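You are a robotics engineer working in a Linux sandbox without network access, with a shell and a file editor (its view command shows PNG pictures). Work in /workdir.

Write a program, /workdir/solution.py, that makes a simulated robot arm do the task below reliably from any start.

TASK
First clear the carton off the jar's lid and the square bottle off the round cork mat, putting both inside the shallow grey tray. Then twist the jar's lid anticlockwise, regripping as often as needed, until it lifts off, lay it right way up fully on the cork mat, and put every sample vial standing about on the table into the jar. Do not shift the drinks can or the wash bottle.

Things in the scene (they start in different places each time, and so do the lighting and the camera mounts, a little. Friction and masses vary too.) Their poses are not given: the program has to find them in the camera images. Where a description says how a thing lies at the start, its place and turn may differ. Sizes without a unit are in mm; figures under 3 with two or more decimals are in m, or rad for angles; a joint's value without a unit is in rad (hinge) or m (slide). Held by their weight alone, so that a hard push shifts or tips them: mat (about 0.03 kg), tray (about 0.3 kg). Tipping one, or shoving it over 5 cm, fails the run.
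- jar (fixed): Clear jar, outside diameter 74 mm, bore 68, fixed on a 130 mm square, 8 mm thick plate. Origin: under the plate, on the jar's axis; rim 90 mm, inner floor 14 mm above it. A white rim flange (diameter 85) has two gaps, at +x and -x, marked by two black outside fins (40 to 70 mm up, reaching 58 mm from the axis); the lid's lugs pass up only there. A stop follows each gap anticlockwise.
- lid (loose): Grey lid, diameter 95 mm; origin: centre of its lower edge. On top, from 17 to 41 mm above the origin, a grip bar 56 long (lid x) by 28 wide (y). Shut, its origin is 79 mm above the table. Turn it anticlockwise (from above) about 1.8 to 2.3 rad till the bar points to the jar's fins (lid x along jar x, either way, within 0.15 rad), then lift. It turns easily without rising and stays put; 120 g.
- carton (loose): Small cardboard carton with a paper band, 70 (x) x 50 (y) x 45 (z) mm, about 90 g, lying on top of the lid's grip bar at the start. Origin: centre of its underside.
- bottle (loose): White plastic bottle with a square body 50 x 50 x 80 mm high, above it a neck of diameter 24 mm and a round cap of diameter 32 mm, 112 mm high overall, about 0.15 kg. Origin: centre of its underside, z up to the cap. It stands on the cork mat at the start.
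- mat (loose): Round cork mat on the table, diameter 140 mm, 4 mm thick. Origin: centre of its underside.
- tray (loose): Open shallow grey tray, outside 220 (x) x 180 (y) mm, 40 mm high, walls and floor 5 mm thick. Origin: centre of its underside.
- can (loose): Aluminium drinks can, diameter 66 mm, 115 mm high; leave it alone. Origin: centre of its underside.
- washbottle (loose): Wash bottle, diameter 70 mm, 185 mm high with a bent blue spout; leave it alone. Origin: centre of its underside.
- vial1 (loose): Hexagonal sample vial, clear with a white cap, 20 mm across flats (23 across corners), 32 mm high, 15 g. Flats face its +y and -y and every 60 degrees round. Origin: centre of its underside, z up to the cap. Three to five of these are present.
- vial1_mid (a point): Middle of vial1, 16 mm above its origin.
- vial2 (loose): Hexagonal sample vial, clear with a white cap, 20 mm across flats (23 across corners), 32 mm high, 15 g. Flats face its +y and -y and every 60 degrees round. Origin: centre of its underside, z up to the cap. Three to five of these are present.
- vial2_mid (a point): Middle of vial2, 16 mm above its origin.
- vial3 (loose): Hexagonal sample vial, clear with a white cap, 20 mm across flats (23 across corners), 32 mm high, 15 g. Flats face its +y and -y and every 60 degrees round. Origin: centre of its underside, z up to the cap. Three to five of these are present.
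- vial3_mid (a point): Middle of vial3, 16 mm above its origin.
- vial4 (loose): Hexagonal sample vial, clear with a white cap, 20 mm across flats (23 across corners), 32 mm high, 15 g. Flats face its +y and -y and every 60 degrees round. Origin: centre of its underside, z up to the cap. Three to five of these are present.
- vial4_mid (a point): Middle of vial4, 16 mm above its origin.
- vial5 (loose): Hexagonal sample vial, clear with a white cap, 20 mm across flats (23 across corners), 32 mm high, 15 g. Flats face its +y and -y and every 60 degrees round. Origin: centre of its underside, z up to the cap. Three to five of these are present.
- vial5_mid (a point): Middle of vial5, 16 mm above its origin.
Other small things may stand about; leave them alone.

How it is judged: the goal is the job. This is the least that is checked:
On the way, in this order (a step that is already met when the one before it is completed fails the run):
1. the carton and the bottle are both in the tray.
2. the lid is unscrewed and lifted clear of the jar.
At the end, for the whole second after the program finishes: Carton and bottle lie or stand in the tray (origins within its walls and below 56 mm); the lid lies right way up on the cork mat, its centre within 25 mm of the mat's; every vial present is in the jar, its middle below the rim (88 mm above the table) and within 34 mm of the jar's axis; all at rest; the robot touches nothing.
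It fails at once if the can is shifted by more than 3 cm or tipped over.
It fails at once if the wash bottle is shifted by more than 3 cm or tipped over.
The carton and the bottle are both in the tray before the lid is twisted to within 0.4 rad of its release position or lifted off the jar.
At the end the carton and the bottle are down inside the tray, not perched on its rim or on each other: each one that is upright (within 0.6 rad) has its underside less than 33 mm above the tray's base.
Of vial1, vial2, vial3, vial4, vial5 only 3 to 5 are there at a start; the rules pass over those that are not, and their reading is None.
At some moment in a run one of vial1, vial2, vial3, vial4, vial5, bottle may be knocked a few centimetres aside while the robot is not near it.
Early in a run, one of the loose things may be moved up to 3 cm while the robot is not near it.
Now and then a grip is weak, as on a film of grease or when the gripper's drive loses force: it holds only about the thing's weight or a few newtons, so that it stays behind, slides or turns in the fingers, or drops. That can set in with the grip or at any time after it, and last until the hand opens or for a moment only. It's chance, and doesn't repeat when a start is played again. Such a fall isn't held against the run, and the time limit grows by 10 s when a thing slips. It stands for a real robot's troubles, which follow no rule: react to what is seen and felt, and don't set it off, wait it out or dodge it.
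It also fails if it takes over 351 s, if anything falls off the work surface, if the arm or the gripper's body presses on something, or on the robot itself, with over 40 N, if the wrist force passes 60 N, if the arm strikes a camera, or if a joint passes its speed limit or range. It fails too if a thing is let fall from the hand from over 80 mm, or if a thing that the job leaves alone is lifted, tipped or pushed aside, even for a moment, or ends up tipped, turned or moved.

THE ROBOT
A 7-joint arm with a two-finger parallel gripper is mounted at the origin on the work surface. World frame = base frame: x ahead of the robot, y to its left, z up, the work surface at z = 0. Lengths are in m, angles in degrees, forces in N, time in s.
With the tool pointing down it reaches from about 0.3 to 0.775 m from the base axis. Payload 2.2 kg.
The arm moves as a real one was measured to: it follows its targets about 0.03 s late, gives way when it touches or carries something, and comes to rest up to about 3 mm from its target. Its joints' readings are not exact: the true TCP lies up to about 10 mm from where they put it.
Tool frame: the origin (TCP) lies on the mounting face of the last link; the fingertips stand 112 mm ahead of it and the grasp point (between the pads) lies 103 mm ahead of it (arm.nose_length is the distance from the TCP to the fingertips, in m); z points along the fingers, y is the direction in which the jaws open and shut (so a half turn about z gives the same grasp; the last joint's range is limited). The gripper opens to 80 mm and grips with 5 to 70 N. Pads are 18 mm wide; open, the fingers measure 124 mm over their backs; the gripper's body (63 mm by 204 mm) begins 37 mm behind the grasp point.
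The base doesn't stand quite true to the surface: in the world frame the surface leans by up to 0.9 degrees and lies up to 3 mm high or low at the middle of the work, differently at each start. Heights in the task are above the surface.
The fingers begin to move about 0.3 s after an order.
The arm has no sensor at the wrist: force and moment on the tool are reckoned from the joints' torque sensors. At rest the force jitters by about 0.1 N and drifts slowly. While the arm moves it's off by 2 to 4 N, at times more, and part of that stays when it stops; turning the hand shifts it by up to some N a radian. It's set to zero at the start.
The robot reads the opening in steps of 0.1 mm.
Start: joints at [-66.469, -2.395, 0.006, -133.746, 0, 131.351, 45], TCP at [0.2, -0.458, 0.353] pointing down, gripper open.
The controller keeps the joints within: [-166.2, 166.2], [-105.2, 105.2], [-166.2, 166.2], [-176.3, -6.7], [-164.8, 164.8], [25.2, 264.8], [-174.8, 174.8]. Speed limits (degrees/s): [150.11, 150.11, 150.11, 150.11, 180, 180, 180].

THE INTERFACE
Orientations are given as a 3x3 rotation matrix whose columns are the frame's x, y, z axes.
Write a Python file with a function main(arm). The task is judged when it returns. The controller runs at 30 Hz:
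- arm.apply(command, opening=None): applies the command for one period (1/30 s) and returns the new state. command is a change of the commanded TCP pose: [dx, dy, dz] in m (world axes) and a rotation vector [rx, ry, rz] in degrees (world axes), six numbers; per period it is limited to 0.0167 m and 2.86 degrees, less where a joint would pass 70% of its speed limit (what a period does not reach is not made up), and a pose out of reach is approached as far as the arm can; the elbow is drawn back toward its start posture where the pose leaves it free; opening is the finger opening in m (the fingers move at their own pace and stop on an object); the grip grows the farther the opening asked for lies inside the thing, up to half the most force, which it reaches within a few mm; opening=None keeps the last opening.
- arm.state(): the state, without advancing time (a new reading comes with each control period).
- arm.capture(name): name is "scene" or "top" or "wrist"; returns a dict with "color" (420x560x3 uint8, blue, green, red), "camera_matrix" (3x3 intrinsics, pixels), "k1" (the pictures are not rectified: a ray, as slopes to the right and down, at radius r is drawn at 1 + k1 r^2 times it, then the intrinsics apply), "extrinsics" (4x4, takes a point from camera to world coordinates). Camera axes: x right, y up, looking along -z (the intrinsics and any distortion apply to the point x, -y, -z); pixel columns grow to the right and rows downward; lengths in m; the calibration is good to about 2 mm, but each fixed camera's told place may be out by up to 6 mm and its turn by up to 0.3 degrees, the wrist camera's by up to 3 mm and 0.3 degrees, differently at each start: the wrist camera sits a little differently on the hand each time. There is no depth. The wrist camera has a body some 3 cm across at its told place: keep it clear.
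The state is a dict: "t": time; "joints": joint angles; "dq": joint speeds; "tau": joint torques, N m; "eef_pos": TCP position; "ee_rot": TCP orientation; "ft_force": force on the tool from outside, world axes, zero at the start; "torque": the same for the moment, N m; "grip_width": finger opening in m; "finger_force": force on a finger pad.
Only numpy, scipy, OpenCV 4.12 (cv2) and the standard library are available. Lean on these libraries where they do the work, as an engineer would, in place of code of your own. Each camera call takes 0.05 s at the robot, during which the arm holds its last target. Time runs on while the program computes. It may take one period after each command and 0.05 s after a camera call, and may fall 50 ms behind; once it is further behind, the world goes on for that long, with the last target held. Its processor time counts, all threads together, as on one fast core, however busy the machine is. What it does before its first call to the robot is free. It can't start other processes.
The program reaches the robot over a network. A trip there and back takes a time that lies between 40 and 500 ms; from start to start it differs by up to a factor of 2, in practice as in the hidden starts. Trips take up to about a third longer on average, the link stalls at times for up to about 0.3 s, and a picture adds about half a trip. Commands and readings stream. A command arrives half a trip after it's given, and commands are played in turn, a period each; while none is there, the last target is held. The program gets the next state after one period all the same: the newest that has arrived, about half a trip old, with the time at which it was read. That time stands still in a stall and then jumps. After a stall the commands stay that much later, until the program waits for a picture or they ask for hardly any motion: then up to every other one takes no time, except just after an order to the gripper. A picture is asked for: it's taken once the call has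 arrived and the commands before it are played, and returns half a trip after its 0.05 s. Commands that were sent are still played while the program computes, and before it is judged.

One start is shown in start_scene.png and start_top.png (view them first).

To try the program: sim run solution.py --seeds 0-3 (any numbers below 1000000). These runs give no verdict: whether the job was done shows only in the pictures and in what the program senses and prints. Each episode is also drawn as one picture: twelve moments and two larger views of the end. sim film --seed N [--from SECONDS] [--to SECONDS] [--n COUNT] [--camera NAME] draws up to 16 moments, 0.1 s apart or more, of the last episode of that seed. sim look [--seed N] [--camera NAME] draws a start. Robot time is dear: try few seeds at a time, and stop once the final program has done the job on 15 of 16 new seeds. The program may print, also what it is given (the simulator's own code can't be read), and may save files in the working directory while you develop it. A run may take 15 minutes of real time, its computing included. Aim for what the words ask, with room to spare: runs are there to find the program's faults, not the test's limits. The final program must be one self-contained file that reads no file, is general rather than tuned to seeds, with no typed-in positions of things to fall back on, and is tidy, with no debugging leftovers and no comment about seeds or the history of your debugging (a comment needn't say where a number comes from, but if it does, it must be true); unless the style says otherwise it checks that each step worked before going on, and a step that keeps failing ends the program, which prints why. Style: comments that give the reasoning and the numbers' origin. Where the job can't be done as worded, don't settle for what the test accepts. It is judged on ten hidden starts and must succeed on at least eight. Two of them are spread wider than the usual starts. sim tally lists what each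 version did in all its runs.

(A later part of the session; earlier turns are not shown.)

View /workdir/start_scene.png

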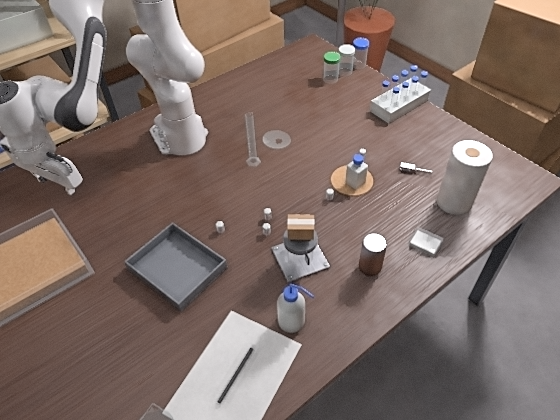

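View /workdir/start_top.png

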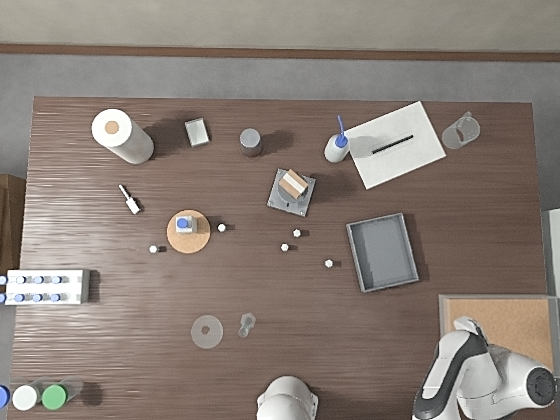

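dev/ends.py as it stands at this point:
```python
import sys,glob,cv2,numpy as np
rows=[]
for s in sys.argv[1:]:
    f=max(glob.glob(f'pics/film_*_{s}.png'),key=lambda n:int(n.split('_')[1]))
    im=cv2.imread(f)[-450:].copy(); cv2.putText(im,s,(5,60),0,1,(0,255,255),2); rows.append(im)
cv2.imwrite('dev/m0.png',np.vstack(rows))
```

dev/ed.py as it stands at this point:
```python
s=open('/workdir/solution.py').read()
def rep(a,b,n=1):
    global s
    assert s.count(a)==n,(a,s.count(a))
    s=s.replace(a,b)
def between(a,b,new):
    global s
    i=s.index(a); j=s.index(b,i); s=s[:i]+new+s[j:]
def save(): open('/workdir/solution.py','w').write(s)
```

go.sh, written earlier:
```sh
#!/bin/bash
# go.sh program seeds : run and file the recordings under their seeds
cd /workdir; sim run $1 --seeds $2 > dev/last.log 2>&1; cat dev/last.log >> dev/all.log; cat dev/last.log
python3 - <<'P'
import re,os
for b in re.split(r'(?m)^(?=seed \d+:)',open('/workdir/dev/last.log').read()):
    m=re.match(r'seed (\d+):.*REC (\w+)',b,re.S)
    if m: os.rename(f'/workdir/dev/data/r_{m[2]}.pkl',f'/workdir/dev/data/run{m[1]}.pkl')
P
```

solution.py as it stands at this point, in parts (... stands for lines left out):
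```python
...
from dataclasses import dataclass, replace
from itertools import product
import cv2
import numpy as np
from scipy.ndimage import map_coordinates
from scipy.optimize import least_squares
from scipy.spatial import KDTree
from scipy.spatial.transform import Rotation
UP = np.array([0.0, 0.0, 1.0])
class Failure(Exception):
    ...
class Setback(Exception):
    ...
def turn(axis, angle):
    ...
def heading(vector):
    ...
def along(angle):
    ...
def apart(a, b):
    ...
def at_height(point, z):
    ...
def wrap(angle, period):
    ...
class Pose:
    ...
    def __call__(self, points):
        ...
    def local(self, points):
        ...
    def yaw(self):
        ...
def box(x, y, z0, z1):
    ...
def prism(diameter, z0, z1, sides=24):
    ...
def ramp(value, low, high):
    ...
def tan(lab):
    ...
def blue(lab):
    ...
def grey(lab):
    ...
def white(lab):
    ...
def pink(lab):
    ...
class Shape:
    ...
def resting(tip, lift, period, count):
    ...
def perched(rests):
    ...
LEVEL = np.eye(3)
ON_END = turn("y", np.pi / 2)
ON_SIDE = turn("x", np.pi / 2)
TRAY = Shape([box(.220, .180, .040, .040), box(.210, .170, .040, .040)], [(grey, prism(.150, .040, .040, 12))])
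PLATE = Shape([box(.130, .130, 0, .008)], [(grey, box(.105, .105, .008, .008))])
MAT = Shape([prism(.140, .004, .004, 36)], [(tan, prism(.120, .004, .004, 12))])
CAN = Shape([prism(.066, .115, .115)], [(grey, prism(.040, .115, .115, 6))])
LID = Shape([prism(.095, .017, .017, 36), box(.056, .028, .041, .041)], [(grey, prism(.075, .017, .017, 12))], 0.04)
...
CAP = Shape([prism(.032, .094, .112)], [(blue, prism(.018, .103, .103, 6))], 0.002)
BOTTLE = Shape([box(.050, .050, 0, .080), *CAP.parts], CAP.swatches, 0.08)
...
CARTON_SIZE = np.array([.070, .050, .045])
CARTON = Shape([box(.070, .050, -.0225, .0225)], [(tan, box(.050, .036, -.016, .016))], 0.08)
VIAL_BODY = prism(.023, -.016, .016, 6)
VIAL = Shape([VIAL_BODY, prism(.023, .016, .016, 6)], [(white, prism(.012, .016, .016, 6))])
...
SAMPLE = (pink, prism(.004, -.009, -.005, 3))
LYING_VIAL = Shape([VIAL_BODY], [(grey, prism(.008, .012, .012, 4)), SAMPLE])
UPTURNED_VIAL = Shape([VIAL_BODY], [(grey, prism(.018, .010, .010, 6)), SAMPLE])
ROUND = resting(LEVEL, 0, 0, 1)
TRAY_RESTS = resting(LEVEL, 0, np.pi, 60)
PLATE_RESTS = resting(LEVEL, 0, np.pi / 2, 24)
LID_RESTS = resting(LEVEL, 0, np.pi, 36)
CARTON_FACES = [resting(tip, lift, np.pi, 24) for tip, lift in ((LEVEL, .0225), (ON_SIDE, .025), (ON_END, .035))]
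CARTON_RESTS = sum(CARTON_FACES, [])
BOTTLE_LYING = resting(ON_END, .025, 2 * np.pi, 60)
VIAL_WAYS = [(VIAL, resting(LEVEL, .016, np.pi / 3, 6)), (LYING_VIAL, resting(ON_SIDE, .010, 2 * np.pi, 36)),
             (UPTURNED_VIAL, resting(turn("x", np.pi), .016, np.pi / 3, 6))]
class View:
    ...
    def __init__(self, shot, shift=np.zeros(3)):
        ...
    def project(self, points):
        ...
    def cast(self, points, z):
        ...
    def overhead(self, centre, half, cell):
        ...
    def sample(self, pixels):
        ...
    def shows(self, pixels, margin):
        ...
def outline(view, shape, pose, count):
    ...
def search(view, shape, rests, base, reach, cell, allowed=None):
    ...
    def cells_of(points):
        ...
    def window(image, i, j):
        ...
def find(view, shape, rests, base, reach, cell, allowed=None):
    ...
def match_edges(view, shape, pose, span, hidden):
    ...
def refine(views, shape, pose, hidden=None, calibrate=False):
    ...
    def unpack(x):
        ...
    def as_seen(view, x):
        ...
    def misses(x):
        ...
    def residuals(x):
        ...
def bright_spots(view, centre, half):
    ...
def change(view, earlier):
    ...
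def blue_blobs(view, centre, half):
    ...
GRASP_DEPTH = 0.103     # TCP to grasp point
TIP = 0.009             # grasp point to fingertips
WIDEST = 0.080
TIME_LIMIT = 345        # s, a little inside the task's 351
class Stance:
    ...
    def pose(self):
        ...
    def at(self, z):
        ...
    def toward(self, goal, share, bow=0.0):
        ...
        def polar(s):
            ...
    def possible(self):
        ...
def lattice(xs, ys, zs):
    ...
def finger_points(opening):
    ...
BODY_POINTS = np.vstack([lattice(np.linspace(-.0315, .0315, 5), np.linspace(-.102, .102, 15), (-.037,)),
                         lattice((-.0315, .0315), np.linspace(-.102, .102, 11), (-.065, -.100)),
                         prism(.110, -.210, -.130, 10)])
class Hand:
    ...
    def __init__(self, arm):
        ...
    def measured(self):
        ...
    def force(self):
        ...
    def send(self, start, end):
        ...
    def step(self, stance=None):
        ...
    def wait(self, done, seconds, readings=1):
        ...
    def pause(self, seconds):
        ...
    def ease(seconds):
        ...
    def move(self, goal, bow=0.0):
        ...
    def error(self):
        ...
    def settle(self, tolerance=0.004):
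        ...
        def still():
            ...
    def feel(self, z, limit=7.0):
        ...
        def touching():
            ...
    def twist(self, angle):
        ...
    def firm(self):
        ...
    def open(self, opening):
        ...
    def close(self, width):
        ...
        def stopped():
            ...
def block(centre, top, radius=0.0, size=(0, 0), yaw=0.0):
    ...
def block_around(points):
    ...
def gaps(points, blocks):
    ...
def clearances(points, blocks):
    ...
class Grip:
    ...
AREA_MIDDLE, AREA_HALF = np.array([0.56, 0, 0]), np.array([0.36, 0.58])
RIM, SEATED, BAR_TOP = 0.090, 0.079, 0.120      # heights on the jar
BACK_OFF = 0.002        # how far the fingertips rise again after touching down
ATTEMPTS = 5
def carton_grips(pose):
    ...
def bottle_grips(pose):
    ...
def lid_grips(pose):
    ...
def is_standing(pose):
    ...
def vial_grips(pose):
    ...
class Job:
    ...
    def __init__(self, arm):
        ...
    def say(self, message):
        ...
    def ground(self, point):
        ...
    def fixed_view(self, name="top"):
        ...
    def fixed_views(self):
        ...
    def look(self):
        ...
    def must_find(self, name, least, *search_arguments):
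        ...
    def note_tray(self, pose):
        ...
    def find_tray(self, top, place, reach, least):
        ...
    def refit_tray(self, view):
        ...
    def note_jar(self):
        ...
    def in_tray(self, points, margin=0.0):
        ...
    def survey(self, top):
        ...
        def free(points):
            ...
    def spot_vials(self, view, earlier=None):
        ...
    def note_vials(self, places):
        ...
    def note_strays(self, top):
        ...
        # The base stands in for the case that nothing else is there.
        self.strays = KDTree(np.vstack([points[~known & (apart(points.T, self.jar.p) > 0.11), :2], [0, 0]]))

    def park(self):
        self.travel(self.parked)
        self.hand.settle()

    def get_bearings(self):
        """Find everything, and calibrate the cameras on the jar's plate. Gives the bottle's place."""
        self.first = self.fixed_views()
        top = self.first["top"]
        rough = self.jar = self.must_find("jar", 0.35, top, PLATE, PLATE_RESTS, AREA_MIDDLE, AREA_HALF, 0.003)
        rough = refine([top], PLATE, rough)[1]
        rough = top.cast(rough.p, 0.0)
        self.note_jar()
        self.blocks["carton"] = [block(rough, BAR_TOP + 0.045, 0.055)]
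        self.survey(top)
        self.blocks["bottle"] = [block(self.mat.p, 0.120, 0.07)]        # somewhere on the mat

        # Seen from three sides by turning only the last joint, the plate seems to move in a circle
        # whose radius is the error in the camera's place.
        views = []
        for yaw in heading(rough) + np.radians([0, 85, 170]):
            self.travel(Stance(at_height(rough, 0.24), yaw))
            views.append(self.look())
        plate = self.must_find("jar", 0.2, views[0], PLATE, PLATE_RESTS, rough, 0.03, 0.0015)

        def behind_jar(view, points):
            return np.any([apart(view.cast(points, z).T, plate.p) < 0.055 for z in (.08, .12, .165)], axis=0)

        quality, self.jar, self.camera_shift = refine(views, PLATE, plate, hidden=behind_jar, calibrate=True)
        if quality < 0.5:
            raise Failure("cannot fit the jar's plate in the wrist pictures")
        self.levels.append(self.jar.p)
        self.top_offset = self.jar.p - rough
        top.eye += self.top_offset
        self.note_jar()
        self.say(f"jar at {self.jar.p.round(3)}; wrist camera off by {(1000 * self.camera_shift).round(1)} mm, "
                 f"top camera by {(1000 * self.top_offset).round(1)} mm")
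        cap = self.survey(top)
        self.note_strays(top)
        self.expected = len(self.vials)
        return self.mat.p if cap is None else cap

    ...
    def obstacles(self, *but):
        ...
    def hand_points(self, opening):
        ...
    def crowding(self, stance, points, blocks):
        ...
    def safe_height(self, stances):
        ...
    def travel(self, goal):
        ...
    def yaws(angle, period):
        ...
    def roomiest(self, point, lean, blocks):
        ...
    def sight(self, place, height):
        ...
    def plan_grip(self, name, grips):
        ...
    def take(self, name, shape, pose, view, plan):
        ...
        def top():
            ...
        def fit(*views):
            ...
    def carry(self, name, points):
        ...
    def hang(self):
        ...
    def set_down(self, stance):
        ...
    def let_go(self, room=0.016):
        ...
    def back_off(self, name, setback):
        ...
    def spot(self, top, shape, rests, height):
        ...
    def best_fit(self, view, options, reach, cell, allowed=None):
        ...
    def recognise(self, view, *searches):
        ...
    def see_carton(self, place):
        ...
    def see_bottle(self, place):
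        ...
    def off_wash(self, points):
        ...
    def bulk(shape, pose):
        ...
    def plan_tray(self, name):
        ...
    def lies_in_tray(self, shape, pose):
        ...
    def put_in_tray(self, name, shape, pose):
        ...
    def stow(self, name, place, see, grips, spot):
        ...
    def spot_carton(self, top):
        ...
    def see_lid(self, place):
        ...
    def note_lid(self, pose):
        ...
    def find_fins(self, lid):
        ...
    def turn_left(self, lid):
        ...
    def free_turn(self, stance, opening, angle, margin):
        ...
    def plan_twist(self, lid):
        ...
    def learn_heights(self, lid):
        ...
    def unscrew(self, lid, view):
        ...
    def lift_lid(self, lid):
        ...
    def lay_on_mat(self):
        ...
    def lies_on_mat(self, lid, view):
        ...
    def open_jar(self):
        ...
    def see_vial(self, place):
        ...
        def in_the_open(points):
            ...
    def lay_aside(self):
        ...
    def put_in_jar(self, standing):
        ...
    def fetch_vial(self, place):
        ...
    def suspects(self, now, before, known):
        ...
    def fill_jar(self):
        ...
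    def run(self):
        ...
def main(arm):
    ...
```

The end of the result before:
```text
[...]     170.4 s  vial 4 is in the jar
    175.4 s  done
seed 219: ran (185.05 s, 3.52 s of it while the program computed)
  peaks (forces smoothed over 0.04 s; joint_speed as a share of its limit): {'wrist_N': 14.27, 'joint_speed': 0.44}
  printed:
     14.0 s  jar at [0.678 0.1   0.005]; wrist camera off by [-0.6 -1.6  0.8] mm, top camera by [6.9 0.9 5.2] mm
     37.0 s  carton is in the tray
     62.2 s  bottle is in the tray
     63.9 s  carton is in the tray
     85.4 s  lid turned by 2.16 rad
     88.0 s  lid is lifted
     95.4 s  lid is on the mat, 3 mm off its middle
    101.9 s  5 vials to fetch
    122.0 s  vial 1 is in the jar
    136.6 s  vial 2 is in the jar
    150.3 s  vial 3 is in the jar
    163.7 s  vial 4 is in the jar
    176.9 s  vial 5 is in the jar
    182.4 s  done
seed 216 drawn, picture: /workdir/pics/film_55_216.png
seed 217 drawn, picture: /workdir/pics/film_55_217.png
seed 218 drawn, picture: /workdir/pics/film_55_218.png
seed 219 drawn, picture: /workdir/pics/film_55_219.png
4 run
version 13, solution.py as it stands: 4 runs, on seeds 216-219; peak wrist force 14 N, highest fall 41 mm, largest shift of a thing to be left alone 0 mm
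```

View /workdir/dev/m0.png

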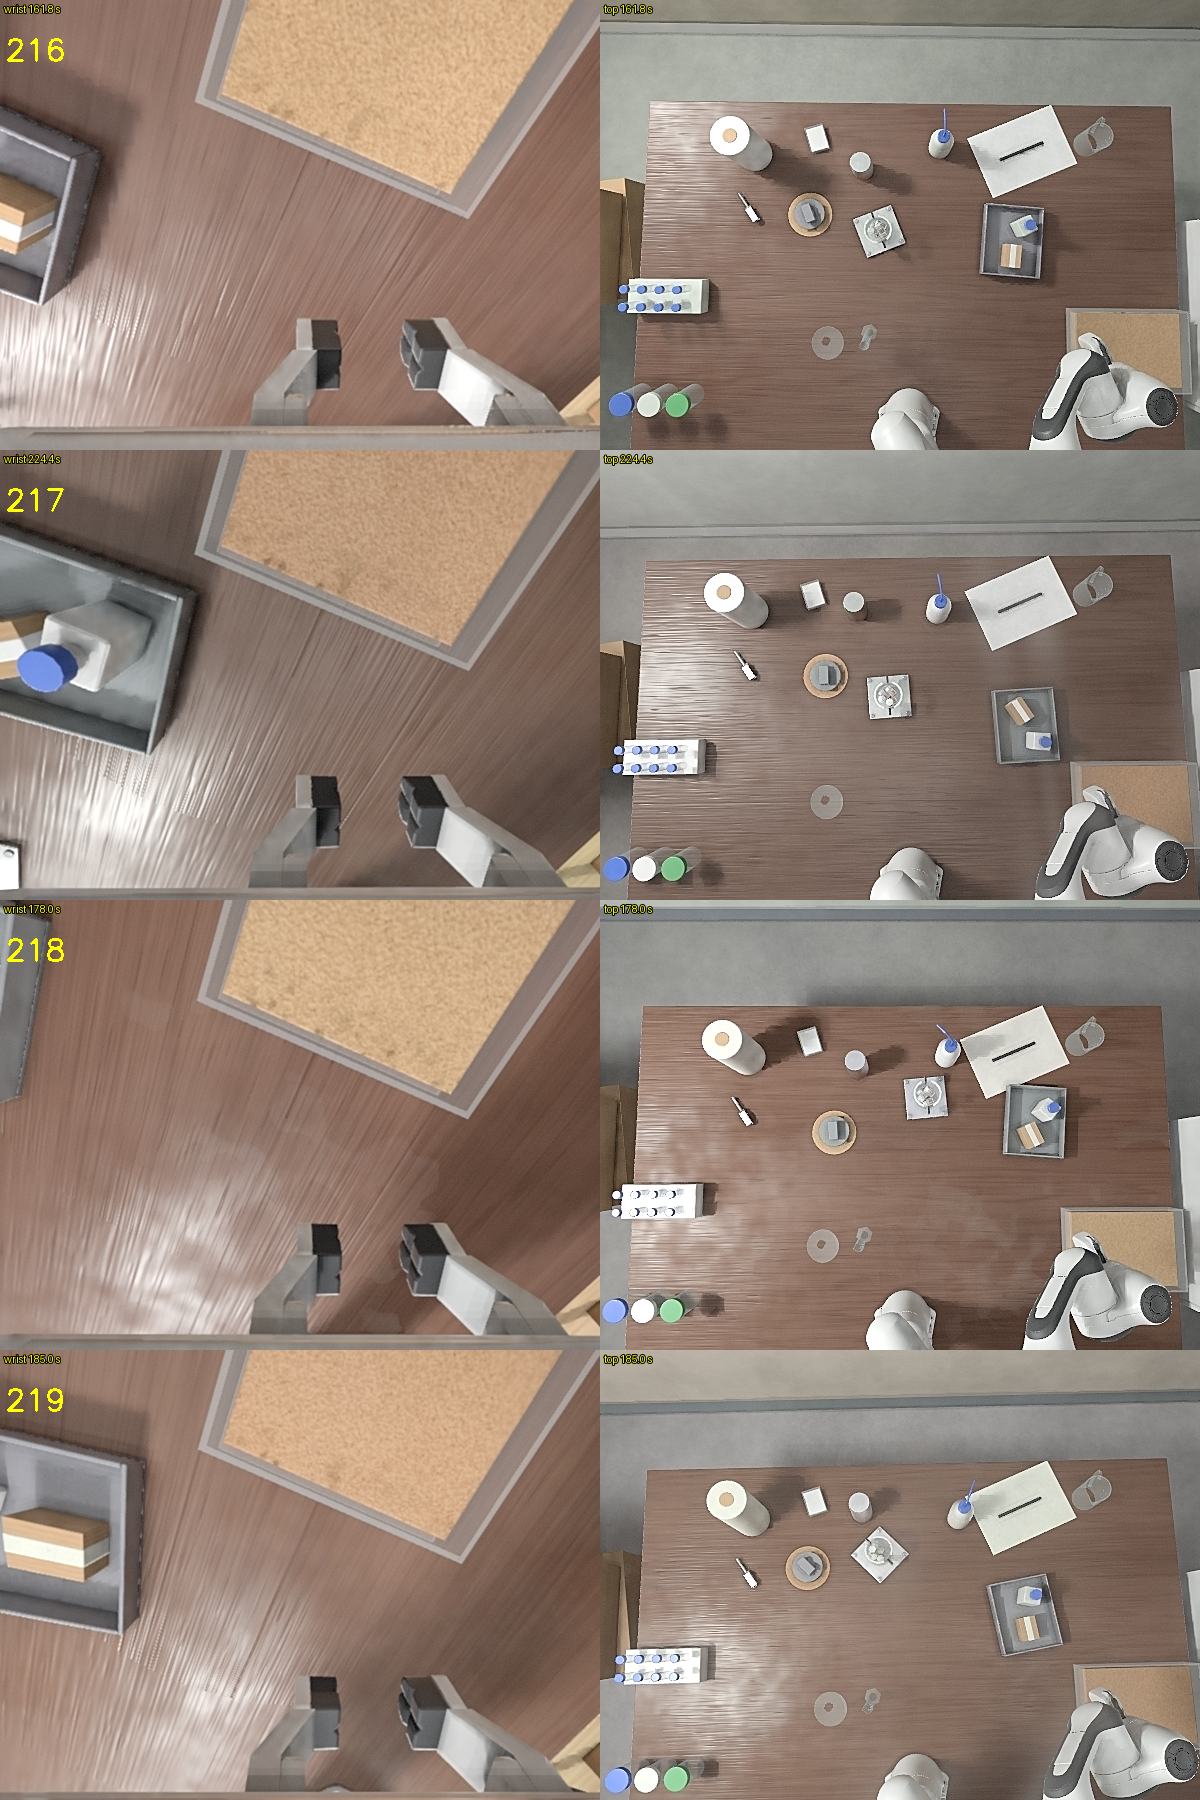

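```bash
cd /workdir && sim run solution.py --seeds 220-223 2>&1 | tee -a dev/final3.log; python3 dev/ends.py 220 221 222 223; sim tally | tail -1
```

View /workdir/dev/m0.png

```text
seed 220: ran (177.7 s, 3.62 s of it while the program computed)
  peaks (forces smoothed over 0.04 s; joint_speed as a share of its limit): {'wrist_N': 15.37, 'joint_speed': 0.55}
  printed:
     13.7 s  jar at [0.597 0.055 0.002]; wrist camera off by [ 1.9 -0.8  0.3] mm, top camera by [2.3 1.3 2.4] mm
     32.9 s  carton is in the tray
     54.7 s  bottle is in the tray
     56.2 s  carton is in the tray
     78.7 s  lid turned by 1.83 rad
     82.4 s  lid is lifted
     90.0 s  lid is on the mat, 2 mm off its middle
     95.8 s  5 vials to fetch
    116.3 s  vial 1 is in the jar
    130.2 s  vial 2 is in the jar
    143.3 s  vial 3 is in the jar
    156.7 s  vial 4 is in the jar
    169.8 s  vial 5 is in the jar
    174.9 s  done
seed 221: ran (15.54 s, 0.41 s of it while the program computed)
  peaks (forces smoothed over 0.04 s; joint_speed as a share of its limit): {'wrist_N': 2.68, 'joint_speed': 0.4}
  printed:
     13.8 s  giving up: cannot fit the jar's plate in the wrist pictures
seed 222: ran (173.96 s, 3.7 s of it while the program computed)
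  peaks (forces smoothed over 0.04 s; joint_speed as a share of its limit): {'wrist_N': 12.39, 'joint_speed': 0.47}
  printed:
     13.6 s  jar at [0.674 0.144 0.006]; wrist camera off by [-2.8 -3.4  0.4] mm, top camera by [4.5 5.4 6.5] mm
     35.4 s  carton is in the tray
     55.0 s  bottle is in the tray
     56.4 s  carton is in the tray
     78.2 s  lid turned by 2.00 rad
     81.3 s  lid is lifted
     89.1 s  lid is on the mat, 3 mm off its middle
     95.4 s  5 vials to fetch
    115.1 s  vial 1 is in the jar
    127.5 s  vial 2 is in the jar
    140.4 s  vial 3 is in the jar
    153.2 s  vial 4 is in the jar
    166.0 s  vial 5 is in the jar
    171.4 s  done
seed 223: ran (190.29 s, 4.16 s of it while the program computed)
  peaks (forces smoothed over 0.04 s; joint_speed as a share of its limit): {'wrist_N': 10.78, 'joint_speed': 0.44}
  printed:
     13.9 s  jar at [ 0.666 -0.032  0.004]; wrist camera off by [ 0.6 -3.1 -0.2] mm, top camera by [ 0.2 -3.5  4.1] mm
     34.5 s  carton is in the tray
     56.7 s  bottle is in the tray
     58.3 s  carton is in the tray
     81.0 s  lid turned by 1.97 rad
     83.3 s  lid is lifted
     91.7 s  lid is on the mat, 4 mm off its middle
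     98.5 s  5 vials to fetch
    119.0 s  vial 1 is in the jar
    134.3 s  vial 2 is in the jar
    148.1 s  vial 3 is in the jar
    162.7 s  vial 4 is in the jar
    178.1 s  vial 5 is in the jar
    187.5 s  done
seed 220 drawn, picture: /workdir/pics/film_59_220.png
seed 221 drawn, picture: /workdir/pics/film_59_221.png
seed 222 drawn, picture: /workdir/pics/film_59_222.png
seed 223 drawn, picture: /workdir/pics/film_59_223.png
4 run
version 13, solution.py as it stands: 8 runs, on seeds 216-223; peak wrist force 15 N, highest fall 42 mm, largest shift of a thing to be left alone 0 mm
```

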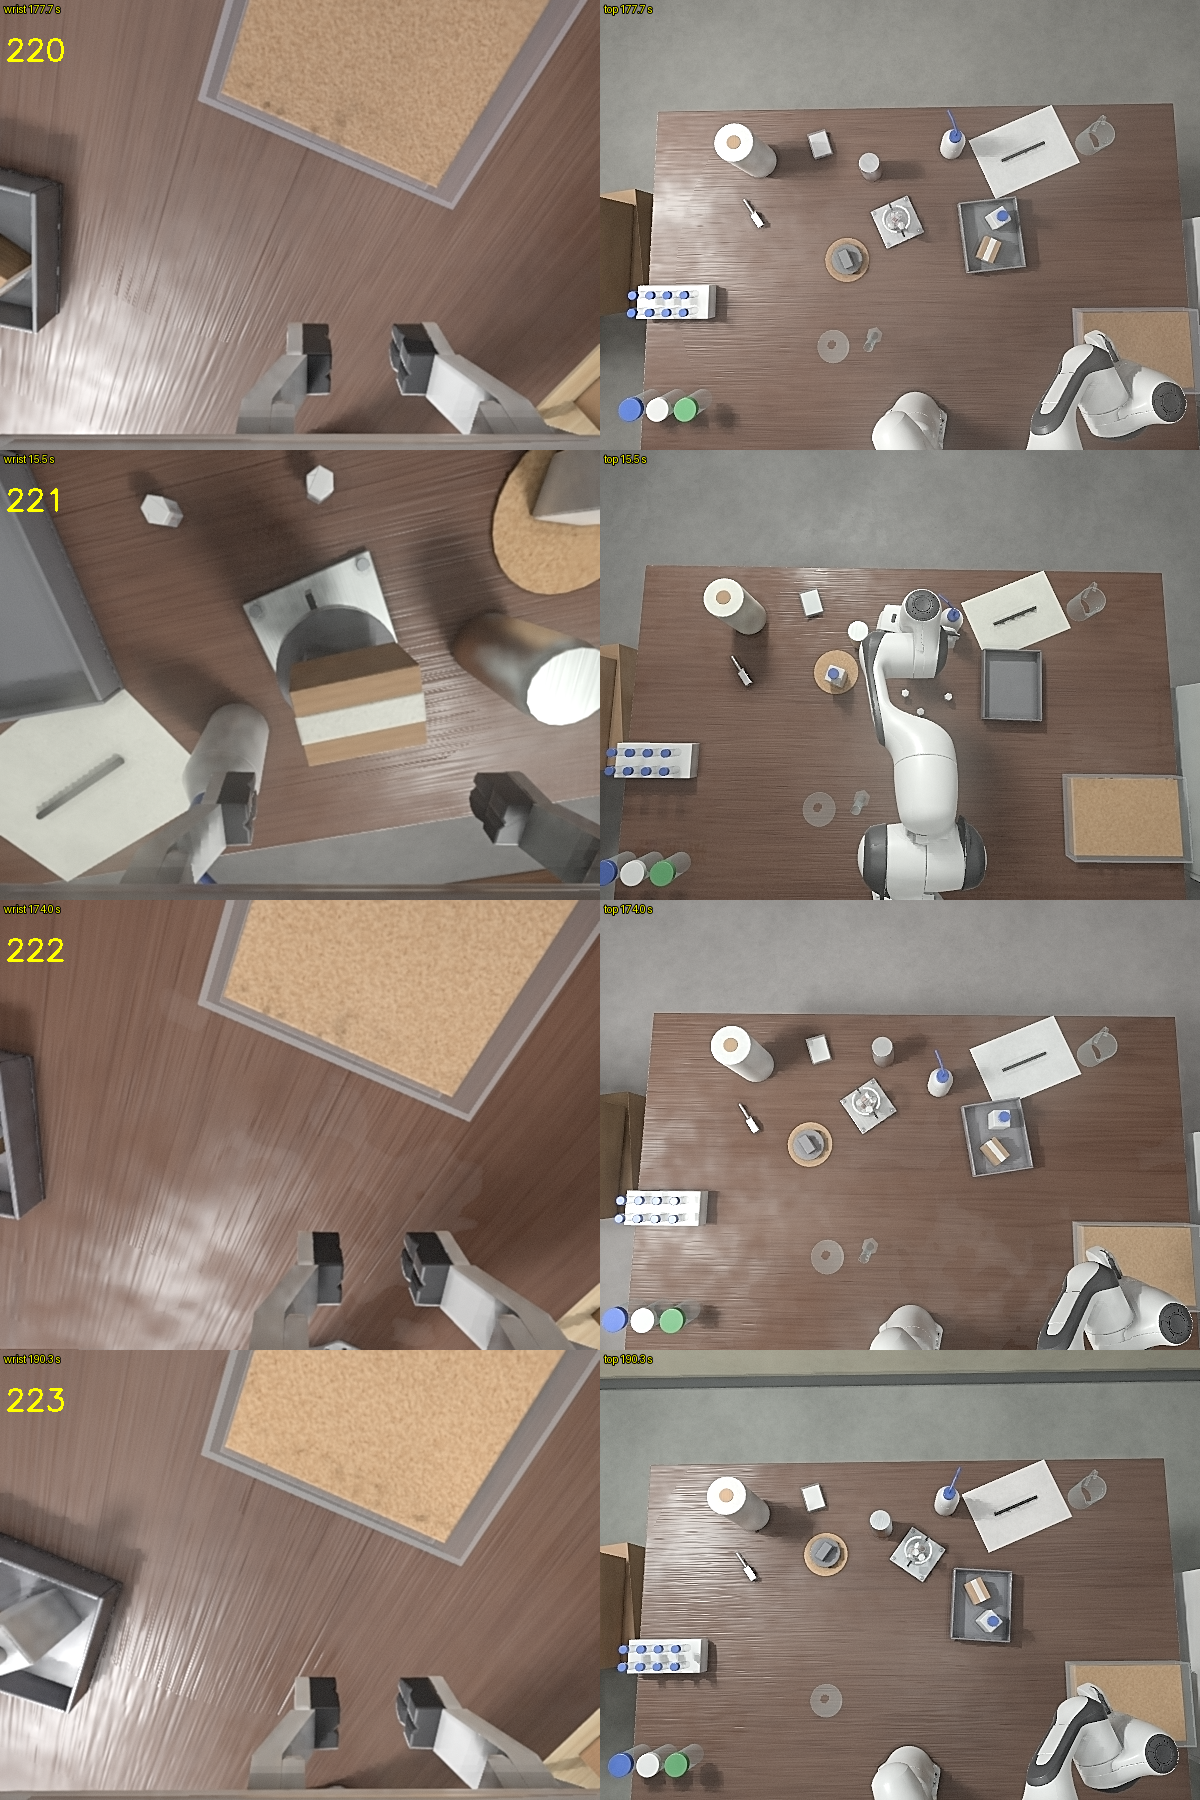

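```bash
cd /workdir && dev/go.sh dev/harness.py 221; cat > dev/t_cal.py <<'P'
import sys,pickle,glob,re; sys.path.insert(0,'/workdir')
from solution import *
np.set_printoptions(precision=1,suppress=True,linewidth=200)
def load(seed):
    P,L,F=pickle.load(open(f'dev/data/run{seed}.pkl','rb'))
    top=View([p for p in P if p['name']=='top'][0])
    rough=find(top,PLATE,PLATE_RESTS,AREA_MIDDLE,AREA_HALF,.003)[1]; rough=top.cast(refine([top],PLATE,rough)[1].p,0.)
    W=[p for p in P[1:] if p['name']=='wrist' and p['t']<14.5 and abs(p['extrinsics'][2,3]-P[0]['extrinsics'][2,3])<.03]
    U=[]
    for p in W:
        if U and np.abs(U[-1]['extrinsics']-p['extrinsics']).max()<.05: U.pop()
        U.append(p)
    return rough,U[:3]
if __name__=='__main__':
  for seed in (221,208,11,7,106,44,58,23,8,10,0,1,2,3,4,5,6):
    rough,U=load(seed); views=[View(p) for p in U]
    sc,plate=find(views[0],PLATE,PLATE_RESTS,rough,.03,.0015)
    hid=lambda view,points: np.any([apart(view.cast(points, z).T, plate.p) < 0.055 for z in (.08, .12, .165)], axis=0)
    q,j,sh=refine(views,PLATE,plate,hidden=hid,calibrate=True)
    print(seed,len(U),round(sc,2),round(q,2),(plate.p-rough)*1000,(j.p-rough)*1000,sh*1000,np.degrees(j.yaw-plate.yaw).round(1),[round(find(v,PLATE,PLATE_RESTS,rough,.03,.0015)[0],2) for v in views])
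    if seed==221:
        ims=[]
        for p in U:
            im=p['color'].copy()
            for v,pose,c in((View(p),plate,(0,0,255)),(View(p,sh),j,(0,255,0))):
                pts=pose(outline(v,PLATE,pose,96)[0]); pts=pts[~hid(v,pts)]
                for x in v.project(pts): cv2.circle(im,tuple(int(round(a)) for a in x),1,c,-1)
            ims.append(cv2.resize(im[40:340,130:430],None,fx=2,fy=2))
        cv2.imwrite('dev/m0.png',np.hstack(ims))
P
python3 dev/t_cal.py
```

View /workdir/dev/m0.png

```text
seed 221: ran (186.91 s, 5.54 s of it while the program computed)
  peaks (forces smoothed over 0.04 s; joint_speed as a share of its limit): {'wrist_N': 11.02, 'joint_speed': 0.6}
  printed:
     13.8 s  jar at [ 0.699 -0.015  0.003]; wrist camera off by [ 0.6 -1.2  0.3] mm, top camera by [8.1 2.1 2.8] mm
     15.7 s     fit CARTON 0.60 [ 0.6987 -0.0102  0.1476] up[ 0.   -0.02  1.  ]
     23.2 s     took [ 0.6994 -0.0097  0.1459] up[0.02 0.   1.  ] hand [ 0.6994 -0.0097  0.1462] yaw 92 lean 0.0 w 0.0496 q [0.71, 0.72, 0.7] he None
                touch 16.3 short
     31.9 s     fit CARTON 0.74 [ 0.5495 -0.317   0.0313] up[-0.07 -0.03  1.  ]
     31.9 s  carton is in the tray
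     36.2 s     fit CAP 0.77 [0.6094 0.2131 0.0025] up[ 0. -0.  1.]
     42.1 s     took [0.6084 0.2136 0.0076] up[0. 0. 1.] hand [0.6084 0.2136 0.1106] yaw 150 lean 0.0 w 0.0313 q [0.78, 0.79, 0.79] he None
     43.1 s  bottle: it slipped from the fingers
     57.2 s     fit CAP 0.78 [0.6093 0.2132 0.0027] up[-0.  0.  1.]
     63.3 s     took [0.6106 0.2124 0.0077] up[-0.  0.  1.] hand [0.6106 0.2124 0.1107] yaw -60 lean 0.0 w 0.0313 q [0.77, 0.75, 0.76] he None
                touch 19.6 short
     73.1 s     fit CAP 0.81 [ 0.6257 -0.3592  0.0064] up[ 0. -0.  1.]
     73.1 s  bottle is in the tray
     74.6 s     fit CARTON 0.66 [ 0.549  -0.3161  0.034 ] up[-0.    0.03  1.  ]
     74.6 s  carton is in the tray
     84.3 s     fit LID 0.69 [ 0.6985 -0.0152  0.0838] up[0.   0.01 1.  ]
                touch 8.9 short
     94.8 s     took [ 0.698  -0.015   0.0821] up[-0.02  0.01  1.  ] hand [ 0.6983 -0.0147  0.113 ] yaw 67 lean 0.0 w 0.0279 q [0.57, 0.57, 0.57] he None
     98.9 s  lid turned by 2.00 rad
    101.7 s     fit LID 0.64 [ 0.6975 -0.0152  0.0866] up[-0.01  0.02  1.  ]
                touch 6.3 short
    110.7 s     took [ 0.6984 -0.0149  0.0847] up[0. 0. 1.] hand [ 0.6984 -0.0149  0.113 ] yaw 89 lean 0.0 w 0.0561 q [0.55, 0.56, 0.56] he 0.0028979371901166617
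    111.6 s  lid turned by 0.21 rad
    113.7 s  lid is lifted
                touch 14.6 short
    121.2 s     fit LID 0.66 [0.6321 0.2201 0.0108] up[0.   0.01 1.  ]
    121.2 s     fit MAT 0.87 [0.6292 0.2215 0.007 ] up[ 0. -0.  1.]
    121.2 s  lid is on the mat, 3 mm off its middle
    127.6 s  3 vials to fetch
    132.8 s     fit VIAL 0.72 [ 0.5094 -0.0489  0.0245] up[-0.  0.  1.]
    138.8 s     took [ 0.5092 -0.0488  0.0238] up[-0.01  0.01  1.  ] hand [ 0.5092 -0.0488  0.0368] yaw -71 lean 0.0 w 0.0195 q [0.82, 0.82, 0.82] he 0.0028979371901166617
    145.9 s  vial 1 is in the jar
    147.3 s     fit VIAL 0.81 [ 0.5571 -0.1339  0.0245] up[-0. -0.  1.]
    153.0 s     took [ 0.5567 -0.1339  0.0237] up[-0.01 -0.    1.  ] hand [ 0.5567 -0.1339  0.0367] yaw -49 lean 0.0 w 0.0195 q [0.85, 0.85, 0.85] he 0.0028979371901166617
    158.8 s  vial 2 is in the jar
    160.0 s     fit VIAL 0.79 [0.5656 0.0002 0.0242] up[0. 0. 1.]
    171.8 s     took [0.5645 0.0006 0.0204] up[0. 0. 1.] hand [0.5645 0.0006 0.0334] yaw 173 lean 0.0 w 0.0197 q [0.79, 0.79, 0.35] he 0.0028979371901166617
    177.2 s  vial 3 is in the jar
    183.9 s  done
    REC 628d19
seed 221 drawn, picture: /workdir/pics/film_60_221.png
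1 run
221 3 0.46 0.88 [6.8 2.3 0. ] [8.1 2.1 2.8] [ 0.6 -1.2  0.3] -0.0 [0.46, 0.45, 0.37]
208 3 0.36 0.91 [ 4.5 -0.8  0. ] [5.4 3.4 6. ] [-1.8 -1.1  1.2] -0.7 [0.36, 0.48, 0.35]
11 3 0.56 0.9 [5.3 3.  0. ] [10.7  3.1  2.6] [-1.2 -3.9 -0.9] -0.7 [0.56, 0.59, 0.45]
7 3 0.41 0.9 [-2.2  6.   0. ] [0.6 4.7 7.1] [ 0.9 -2.6  0.8] -1.6 [0.41, 0.5, 0.51]
106 3 0.54 0.89 [0.  6.8 0. ] [1.4 6.8 7.3] [ 0.2 -1.7  1.3] -1.5 [0.54, 0.44, 0.44]
44 3 0.48 0.9 [-6.   3.8  0. ] [-0.7  2.   2.5] [ 1.5 -2.3 -0.3] 0.9 [0.48, 0.45, 0.35]
58 3 0.36 0.89 [0. 9. 0.] [1.1 5.6 2.4] [ 1.  -0.1  0.6] 1.4 [0.36, 0.53, 0.44]
23 3 0.53 0.92 [-0.8  3.   0. ] [2.6 4.4 6.9] [-0.5 -2.7  0.8] 0.7 [0.53, 0.53, 0.52]
8 3 0.57 0.92 [2.2 6.8 0. ] [4.6 7.5 4.6] [ 0.2 -2.4  0.2] -0.5 [0.57, 0.33, 0.56]
10 3 0.6 0.91 [1.5 3.8 0. ] [ 4.1 -0.1  4. ] [ 2.7 -3.3 -0.3] -0.0 [0.6, 0.47, 0.47]
0 3 0.42 0.92 [-3.8  2.3  0. ] [-1.2  2.   8.1] [ 0.3 -3.5  0.7] 0.3 [0.42, 0.42, 0.45]
1 3 0.43 0.88 [ 4.5 -3.8  0. ] [ 9.9 -6.2  4.9] [ 2.3 -2.7  0.2] 1.3 [0.43, 0.42, 0.38]
2 3 0.57 0.9 [-6.   4.5  0. ] [-1.2  4.1  4.6] [-0.5 -3.6 -0.2] -0.3 [0.57, 0.46, 0.59]
3 3 0.44 0.9 [0.8 6.8 0. ] [2.5 6.9 4.2] [ 0.1 -1.9  0.4] -1.4 [0.44, 0.42, 0.43]
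4 3 0.41 0.9 [2.2 0.  0. ] [ 5.3 -1.4  4.1] [ 0.3 -1.8  0.4] 1.5 [0.41, 0.56, 0.53]
5 3 0.46 0.9 [3.7 3.  0. ] [3.2 2.6 2.5] [-1.   0.3  0.8] 1.2 [0.46, 0.51, 0.48]
6 3 0.46 0.9 [3.7 3.8 0. ] [4.7 3.3 7.8] [-0.3 -2.   1.3] 2.3 [0.46, 0.54, 0.56]
```

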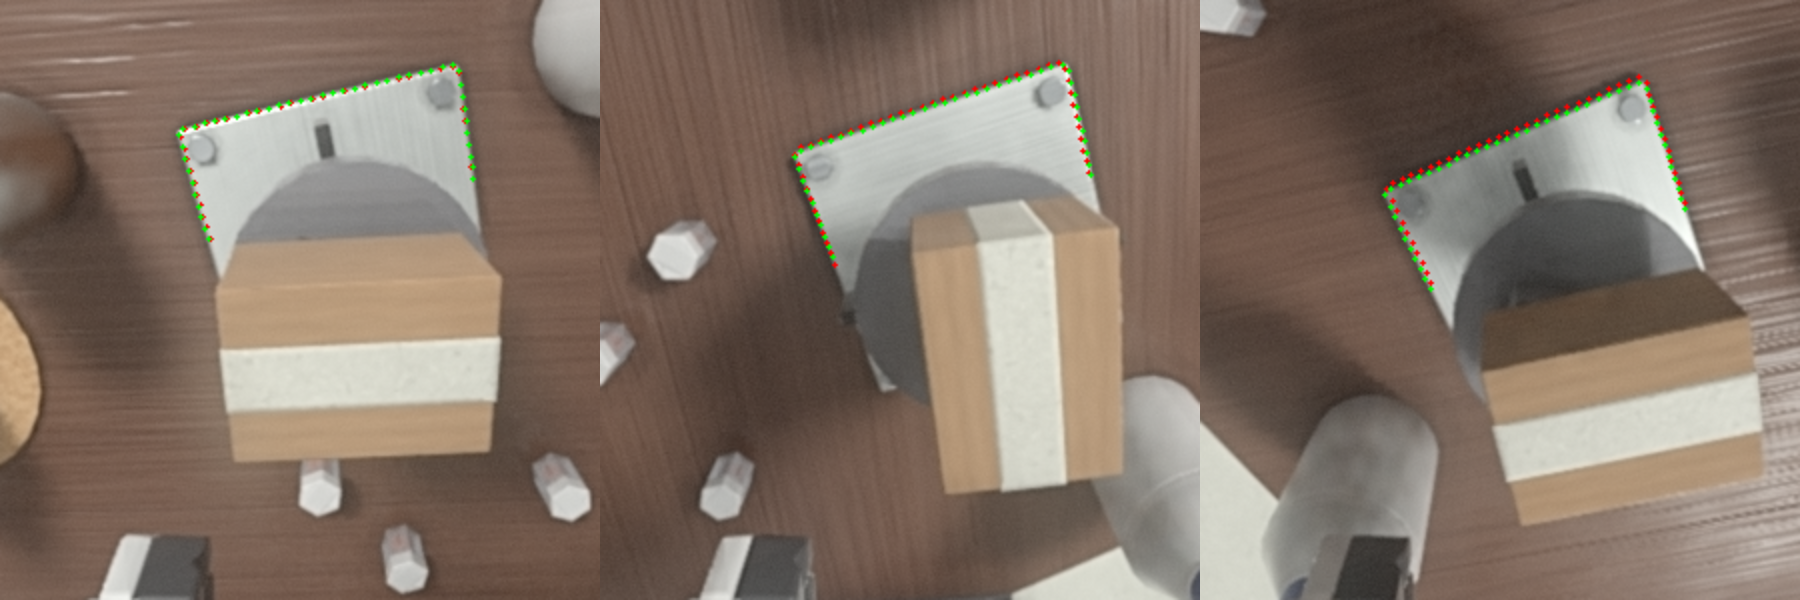

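```bash
cd /workdir && cat > dev/t_cal2.py <<'P'
import sys; sys.path.insert(0,'/workdir/dev')
from t_cal import *
rng=np.random.default_rng(0)
for seed in map(int,sys.argv[1:]):
    rough0,U=load(seed); out=[]
    for k in range(25):
        rough=rough0+np.r_[rng.normal(0,.002,2),0]
        views=[View(dict(p,color=np.clip(p['color']+rng.normal(0,1.5,p['color'].shape),0,255).astype(np.uint8))) for p in U]
        res=[]
        for v in views:
            sc,plate=find(v,PLATE,PLATE_RESTS,rough,.03,.0015)
            hid=lambda view,points: np.any([apart(view.cast(points, z).T, plate.p) < 0.055 for z in (.08, .12, .165)], axis=0)
            q,j,sh=refine(views,PLATE,plate,hidden=hid,calibrate=True)
            res.append((round(sc,2),round(q,2),(plate.p-rough0)*1000,(j.p-rough0)*1000,sh*1000))
        out.append([r[1] for r in res])
        for i,r in enumerate(res):
            if r[1]<.8 and seed==221: print(seed,k,i,*r)
    out=np.array(out); print(seed,'bad per start view',(out<.8).sum(0),'worst of best',out.max(1).min())
P
python3 dev/t_cal2.py 221 208 11 7 > dev/c1.log & python3 dev/t_cal2.py 106 44 58 23 > dev/c2.log & python3 dev/t_cal2.py 8 10 0 1 > dev/c3.log & python3 dev/t_cal2.py 2 3 4 5 6 > dev/c4.log; wait; cat dev/c[1-4].log
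```

```text
221 0 0 0.43 0.35 [-24.5   4.2   0. ] [-22.6   4.3   1.3] [-1.3 -1.5 -0.3]
221 2 0 0.44 0.33 [-24.6   4.4   0. ] [-22.8   3.1   0.4] [-0.  -1.4 -0.5]
221 3 0 0.44 0.32 [-24.4   4.9   0. ] [-21.9   3.4   1.5] [-0.6 -1.8 -0.4]
221 4 0 0.44 0.35 [-24.3   4.6   0. ] [-21.6   4.6   1.5] [-1.6 -1.6 -0.2]
221 5 0 0.44 0.3 [-24.5   4.7   0. ] [-22.8   3.2   0.3] [ 0.  -1.6 -0.6]
221 7 0 0.44 0.31 [-24.4   4.4   0. ] [-21.3   4.4   1.3] [-1.5 -1.6 -0.3]
221 9 0 0.43 0.34 [-24.2   3.6   0. ] [-22.5   3.4   0.7] [-0.4 -1.7 -0.5]
221 12 0 0.43 0.31 [-24.   4.   0.] [-23.    3.9   0.2] [-0.8 -1.3 -0.5]
221 13 0 0.43 0.32 [-24.2   5.    0. ] [-22.7   4.5   1.3] [-1.5 -1.5 -0.3]
221 15 0 0.43 0.33 [-24.3   5.1   0. ] [-21.7   4.    1.8] [-1.2 -1.7 -0.2]
221 17 0 0.43 0.35 [-24.5   4.1   0. ] [-21.8   4.3   1.2] [-1.3 -2.2 -0.6]
221 18 0 0.43 0.32 [-25.2   4.6   0. ] [-22.4   3.2   1.6] [-0.5 -1.9 -0.4]
221 19 0 0.43 0.28 [-25.2   3.6   0. ] [-22.6   3.    0.6] [ 0.1 -1.7 -0.5]
221 20 0 0.43 0.34 [-24.6   4.1   0. ] [-22.6   3.1   0.5] [-0.  -1.6 -0.5]
221 22 0 0.43 0.3 [-24.    4.2   0. ] [-22.5   3.2   0.9] [-0.1 -2.  -0.6]
221 23 0 0.44 0.3 [-23.8   4.2   0. ] [-22.3   3.7   1. ] [-0.8 -1.7 -0.4]
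221 24 0 0.44 0.34 [-24.3   4.6   0. ] [-22.    4.6   1.4] [-1.6 -1.9 -0.4]
221 bad per start view [17  0  0] worst of best 0.88
208 bad per start view [0 0 0] worst of best 0.91
11 bad per start view [0 0 0] worst of best 0.9
7 bad per start view [0 0 0] worst of best 0.91
106 bad per start view [0 0 0] worst of best 0.89
44 bad per start view [0 0 0] worst of best 0.91
58 bad per start view [0 0 0] worst of best 0.89
23 bad per start view [0 0 0] worst of best 0.92
8 bad per start view [0 0 0] worst of best 0.92
10 bad per start view [0 0 0] worst of best 0.91
0 bad per start view [0 0 0] worst of best 0.92
1 bad per start view [0 0 0] worst of best 0.88
2 bad per start view [0 0 0] worst of best 0.9
3 bad per start view [0 0 0] worst of best 0.9
4 bad per start view [0 0 0] worst of best 0.91
5 bad per start view [0 0 0] worst of best 0.9
6 bad per start view [0 0 0] worst of best 0.9
```

```bash
cd /workdir && python3 - <<'P'
import sys; sys.path.insert(0,'dev')
from ed import *
between('''        plate = self.must_find("jar", 0.2, views[0]''','''        if quality < 0.5:
            raise Failure("cannot fit''','''
        def fit_from(first):
            plate = find(first, PLATE, PLATE_RESTS, rough, 0.03, 0.0015)[1]

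            def behind_jar(view, points):
                return np.any([apart(view.cast(points, z).T, plate.p) < 0.055 for z in (.08, .12, .165)], axis=0)

            return refine(views, PLATE, plate, hidden=behind_jar, calibrate=True)

        # Half of the plate is hidden, so the match in one picture may be off; each gets a turn to begin the fit.
        quality, self.jar, self.camera_shift = max(map(fit_from, views), key=lambda fit: fit[0])
''')
save()
P
grep -n "def get_bearings" -A44 solution.py
cat > dev/t_marg.py <<'P'
import sys,pickle; sys.path.insert(0,'/workdir')
from solution import *
import solution as S
f0=S.find; sc={}
def f(view,shape,*a):
    r=f0(view,shape,*a); sc.setdefault([n for n in ('TRAY','MAT','CAN','PLATE') if getattr(S,n) is shape][0],[]).append((round(r[0],2),r[1].p)); return r
S.find=f
for seed in map(int,sys.argv[1:]):
    P,L,F=pickle.load(open(f'dev/data/run{seed}.pkl','rb'))
    class A:
        def state(s): return L[0][2]
        def capture(s,n): return P[0]
    T=np.array([l[2]['t'] for l in L]); sc.clear()
    tops=[p for p in P if p['name']=='top' and L[min(np.searchsorted(T,p['t']),len(L)-1)][2]['eef_pos'][1]<-.44]
    j=Job(A()); j.jar=f(View(tops[0]),PLATE,PLATE_RESTS,AREA_MIDDLE,AREA_HALF,.003)[1]; j.note_jar(); W=[];C=[]
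    for p in tops:
        try: c=j.survey(View(p)); W.append(j.wash); C.append(c)
        except Failure as e: print(seed,p['t'],e)
    print(seed,len(tops),{k:(min(x[0] for x in v),round(1000*max(apart(x[1],v[-1][1]) for x in v))) for k,v in sc.items()},'wash',round(1000*max(apart(w,W[-1]) for w in W)),'cap',[None if c is None else round(1000*apart(c,C[-1])) for c in C[-4:]])
P
python3 dev/t_marg.py 221 208 7 106 > dev/c1.log & python3 dev/t_marg.py 44 58 23 8 > dev/c2.log & python3 dev/t_marg.py 10 1 3 > dev/c3.log & python3 dev/t_marg.py 2 4 5 6 > dev/c4.log; wait; cat dev/c[1-4].log
```

```text
866:    def get_bearings(self):
867-        """Find everything, and calibrate the cameras on the jar's plate. Gives the bottle's place."""
868-        self.first = self.fixed_views()
869-        top = self.first["top"]
870-        rough = self.jar = self.must_find("jar", 0.35, top, PLATE, PLATE_RESTS, AREA_MIDDLE, AREA_HALF, 0.003)
871-        rough = refine([top], PLATE, rough)[1]
872-        rough = top.cast(rough.p, 0.0)
873-        self.note_jar()
874-        self.blocks["carton"] = [block(rough, BAR_TOP + 0.045, 0.055)]
875-        self.survey(top)
876-        self.blocks["bottle"] = [block(self.mat.p, 0.120, 0.07)]        # somewhere on the mat
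877-
878-        # Seen from three sides by turning only the last joint, the plate seems to move in a circle
879-        # whose radius is the error in the camera's place.
880-        views = []
881-        for yaw in heading(rough) + np.radians([0, 85, 170]):
882-            self.travel(Stance(at_height(rough, 0.24), yaw))
883-            views.append(self.look())
884-
885-        def fit_from(first):
886-            plate = find(first, PLATE, PLATE_RESTS, rough, 0.03, 0.0015)[1]
887-
888-            def behind_jar(view, points):
889-                return np.any([apart(view.cast(points, z).T, plate.p) < 0.055 for z in (.08, .12, .165)], axis=0)
890-
891-            return refine(views, PLATE, plate, hidden=behind_jar, calibrate=True)
892-
893-        # Half of the plate is hidden, so the match in one picture may be off; each gets a turn to begin the fit.
894-        quality, self.jar, self.camera_shift = max(map(fit_from, views), key=lambda fit: fit[0])
895-        if quality < 0.5:
896-            raise Failure("cannot fit the jar's plate in the wrist pictures")
897-        self.levels.append(self.jar.p)
898-        self.top_offset = self.jar.p - rough
899-        top.eye += self.top_offset
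900-        self.note_jar()
901-        self.say(f"jar at {self.jar.p.round(3)}; wrist camera off by {(1000 * self.camera_shift).round(1)} mm, "
902-                 f"top camera by {(1000 * self.top_offset).round(1)} mm")
903-        cap = self.survey(top)
904-        self.note_strays(top)
905-        self.expected = len(self.vials)
906-        return self.mat.p if cap is None else cap
907-
908-    # ------------------------------------------------------------------------ moving among things
909-
910-    def obstacles(self, *but):
221 6 {'PLATE': (0.83, 0), 'TRAY': (0.66, 3), 'MAT': (0.84, 0), 'CAN': (0.73, 0)} wash 0 cap [0, 0, 0, 0]
208 6 {'PLATE': (0.84, 0), 'TRAY': (0.7, 1), 'MAT': (0.83, 0), 'CAN': (0.78, 0)} wash 0 cap [0, 0, 0, 0]
7 4 {'PLATE': (0.84, 0), 'TRAY': (0.68, 2), 'MAT': (0.78, 3), 'CAN': (0.81, 0)} wash 0 cap [640, 0, 0, 0]
106 4 {'PLATE': (0.79, 0), 'TRAY': (0.72, 4), 'MAT': (0.8, 3), 'CAN': (0.78, 0)} wash 0 cap [549, 0, 0, 0]
44 5 {'PLATE': (0.85, 0), 'TRAY': (0.64, 6), 'MAT': (0.76, 0), 'CAN': (0.68, 0)} wash 0 cap [0, 0, 0, 0]
58 4 {'PLATE': (0.85, 0), 'TRAY': (0.69, 3), 'MAT': (0.68, 0), 'CAN': (0.75, 0)} wash 0 cap [497, 0, 0, 0]
23 4 {'PLATE': (0.85, 0), 'TRAY': (0.62, 8), 'MAT': (0.8, 0), 'CAN': (0.81, 0)} wash 0 cap [736, 0, 0, 0]
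8 6 {'PLATE': (0.89, 0), 'TRAY': (0.73, 2), 'MAT': (0.8, 0), 'CAN': (0.67, 2)} wash 0 cap [0, 0, 0, 0]
10 7 {'PLATE': (0.82, 0), 'TRAY': (0.66, 2), 'MAT': (0.85, 0), 'CAN': (0.76, 0)} wash 0 cap [0, 0, 0, 0]
1 9 {'PLATE': (0.84, 0), 'TRAY': (0.67, 4), 'MAT': (0.86, 0), 'CAN': (0.74, 0)} wash 0 cap [0, 0, 0, 0]
3 11 {'PLATE': (0.78, 0), 'TRAY': (0.69, 15), 'MAT': (0.58, 0), 'CAN': (0.74, 2)} wash 0 cap [0, 0, 0, 0]
2 3 {'PLATE': (0.75, 0), 'TRAY': (0.66, 3), 'MAT': (0.84, 2), 'CAN': (0.7, 0)} wash 0 cap [451, 0, 0]
4 8 {'PLATE': (0.88, 0), 'TRAY': (0.63, 14), 'MAT': (0.83, 0), 'CAN': (0.75, 0)} wash 0 cap [0, 0, 0, 0]
5 5 {'PLATE': (0.87, 0), 'TRAY': (0.7, 5), 'MAT': (0.88, 0), 'CAN': (0.76, 2)} wash 0 cap [44, 0, 0, 0]
6 3 {'PLATE': (0.83, 0), 'TRAY': (0.65, 1), 'MAT': (0.79, 2), 'CAN': (0.72, 0)} wash 0 cap [606, 0, 0]
```

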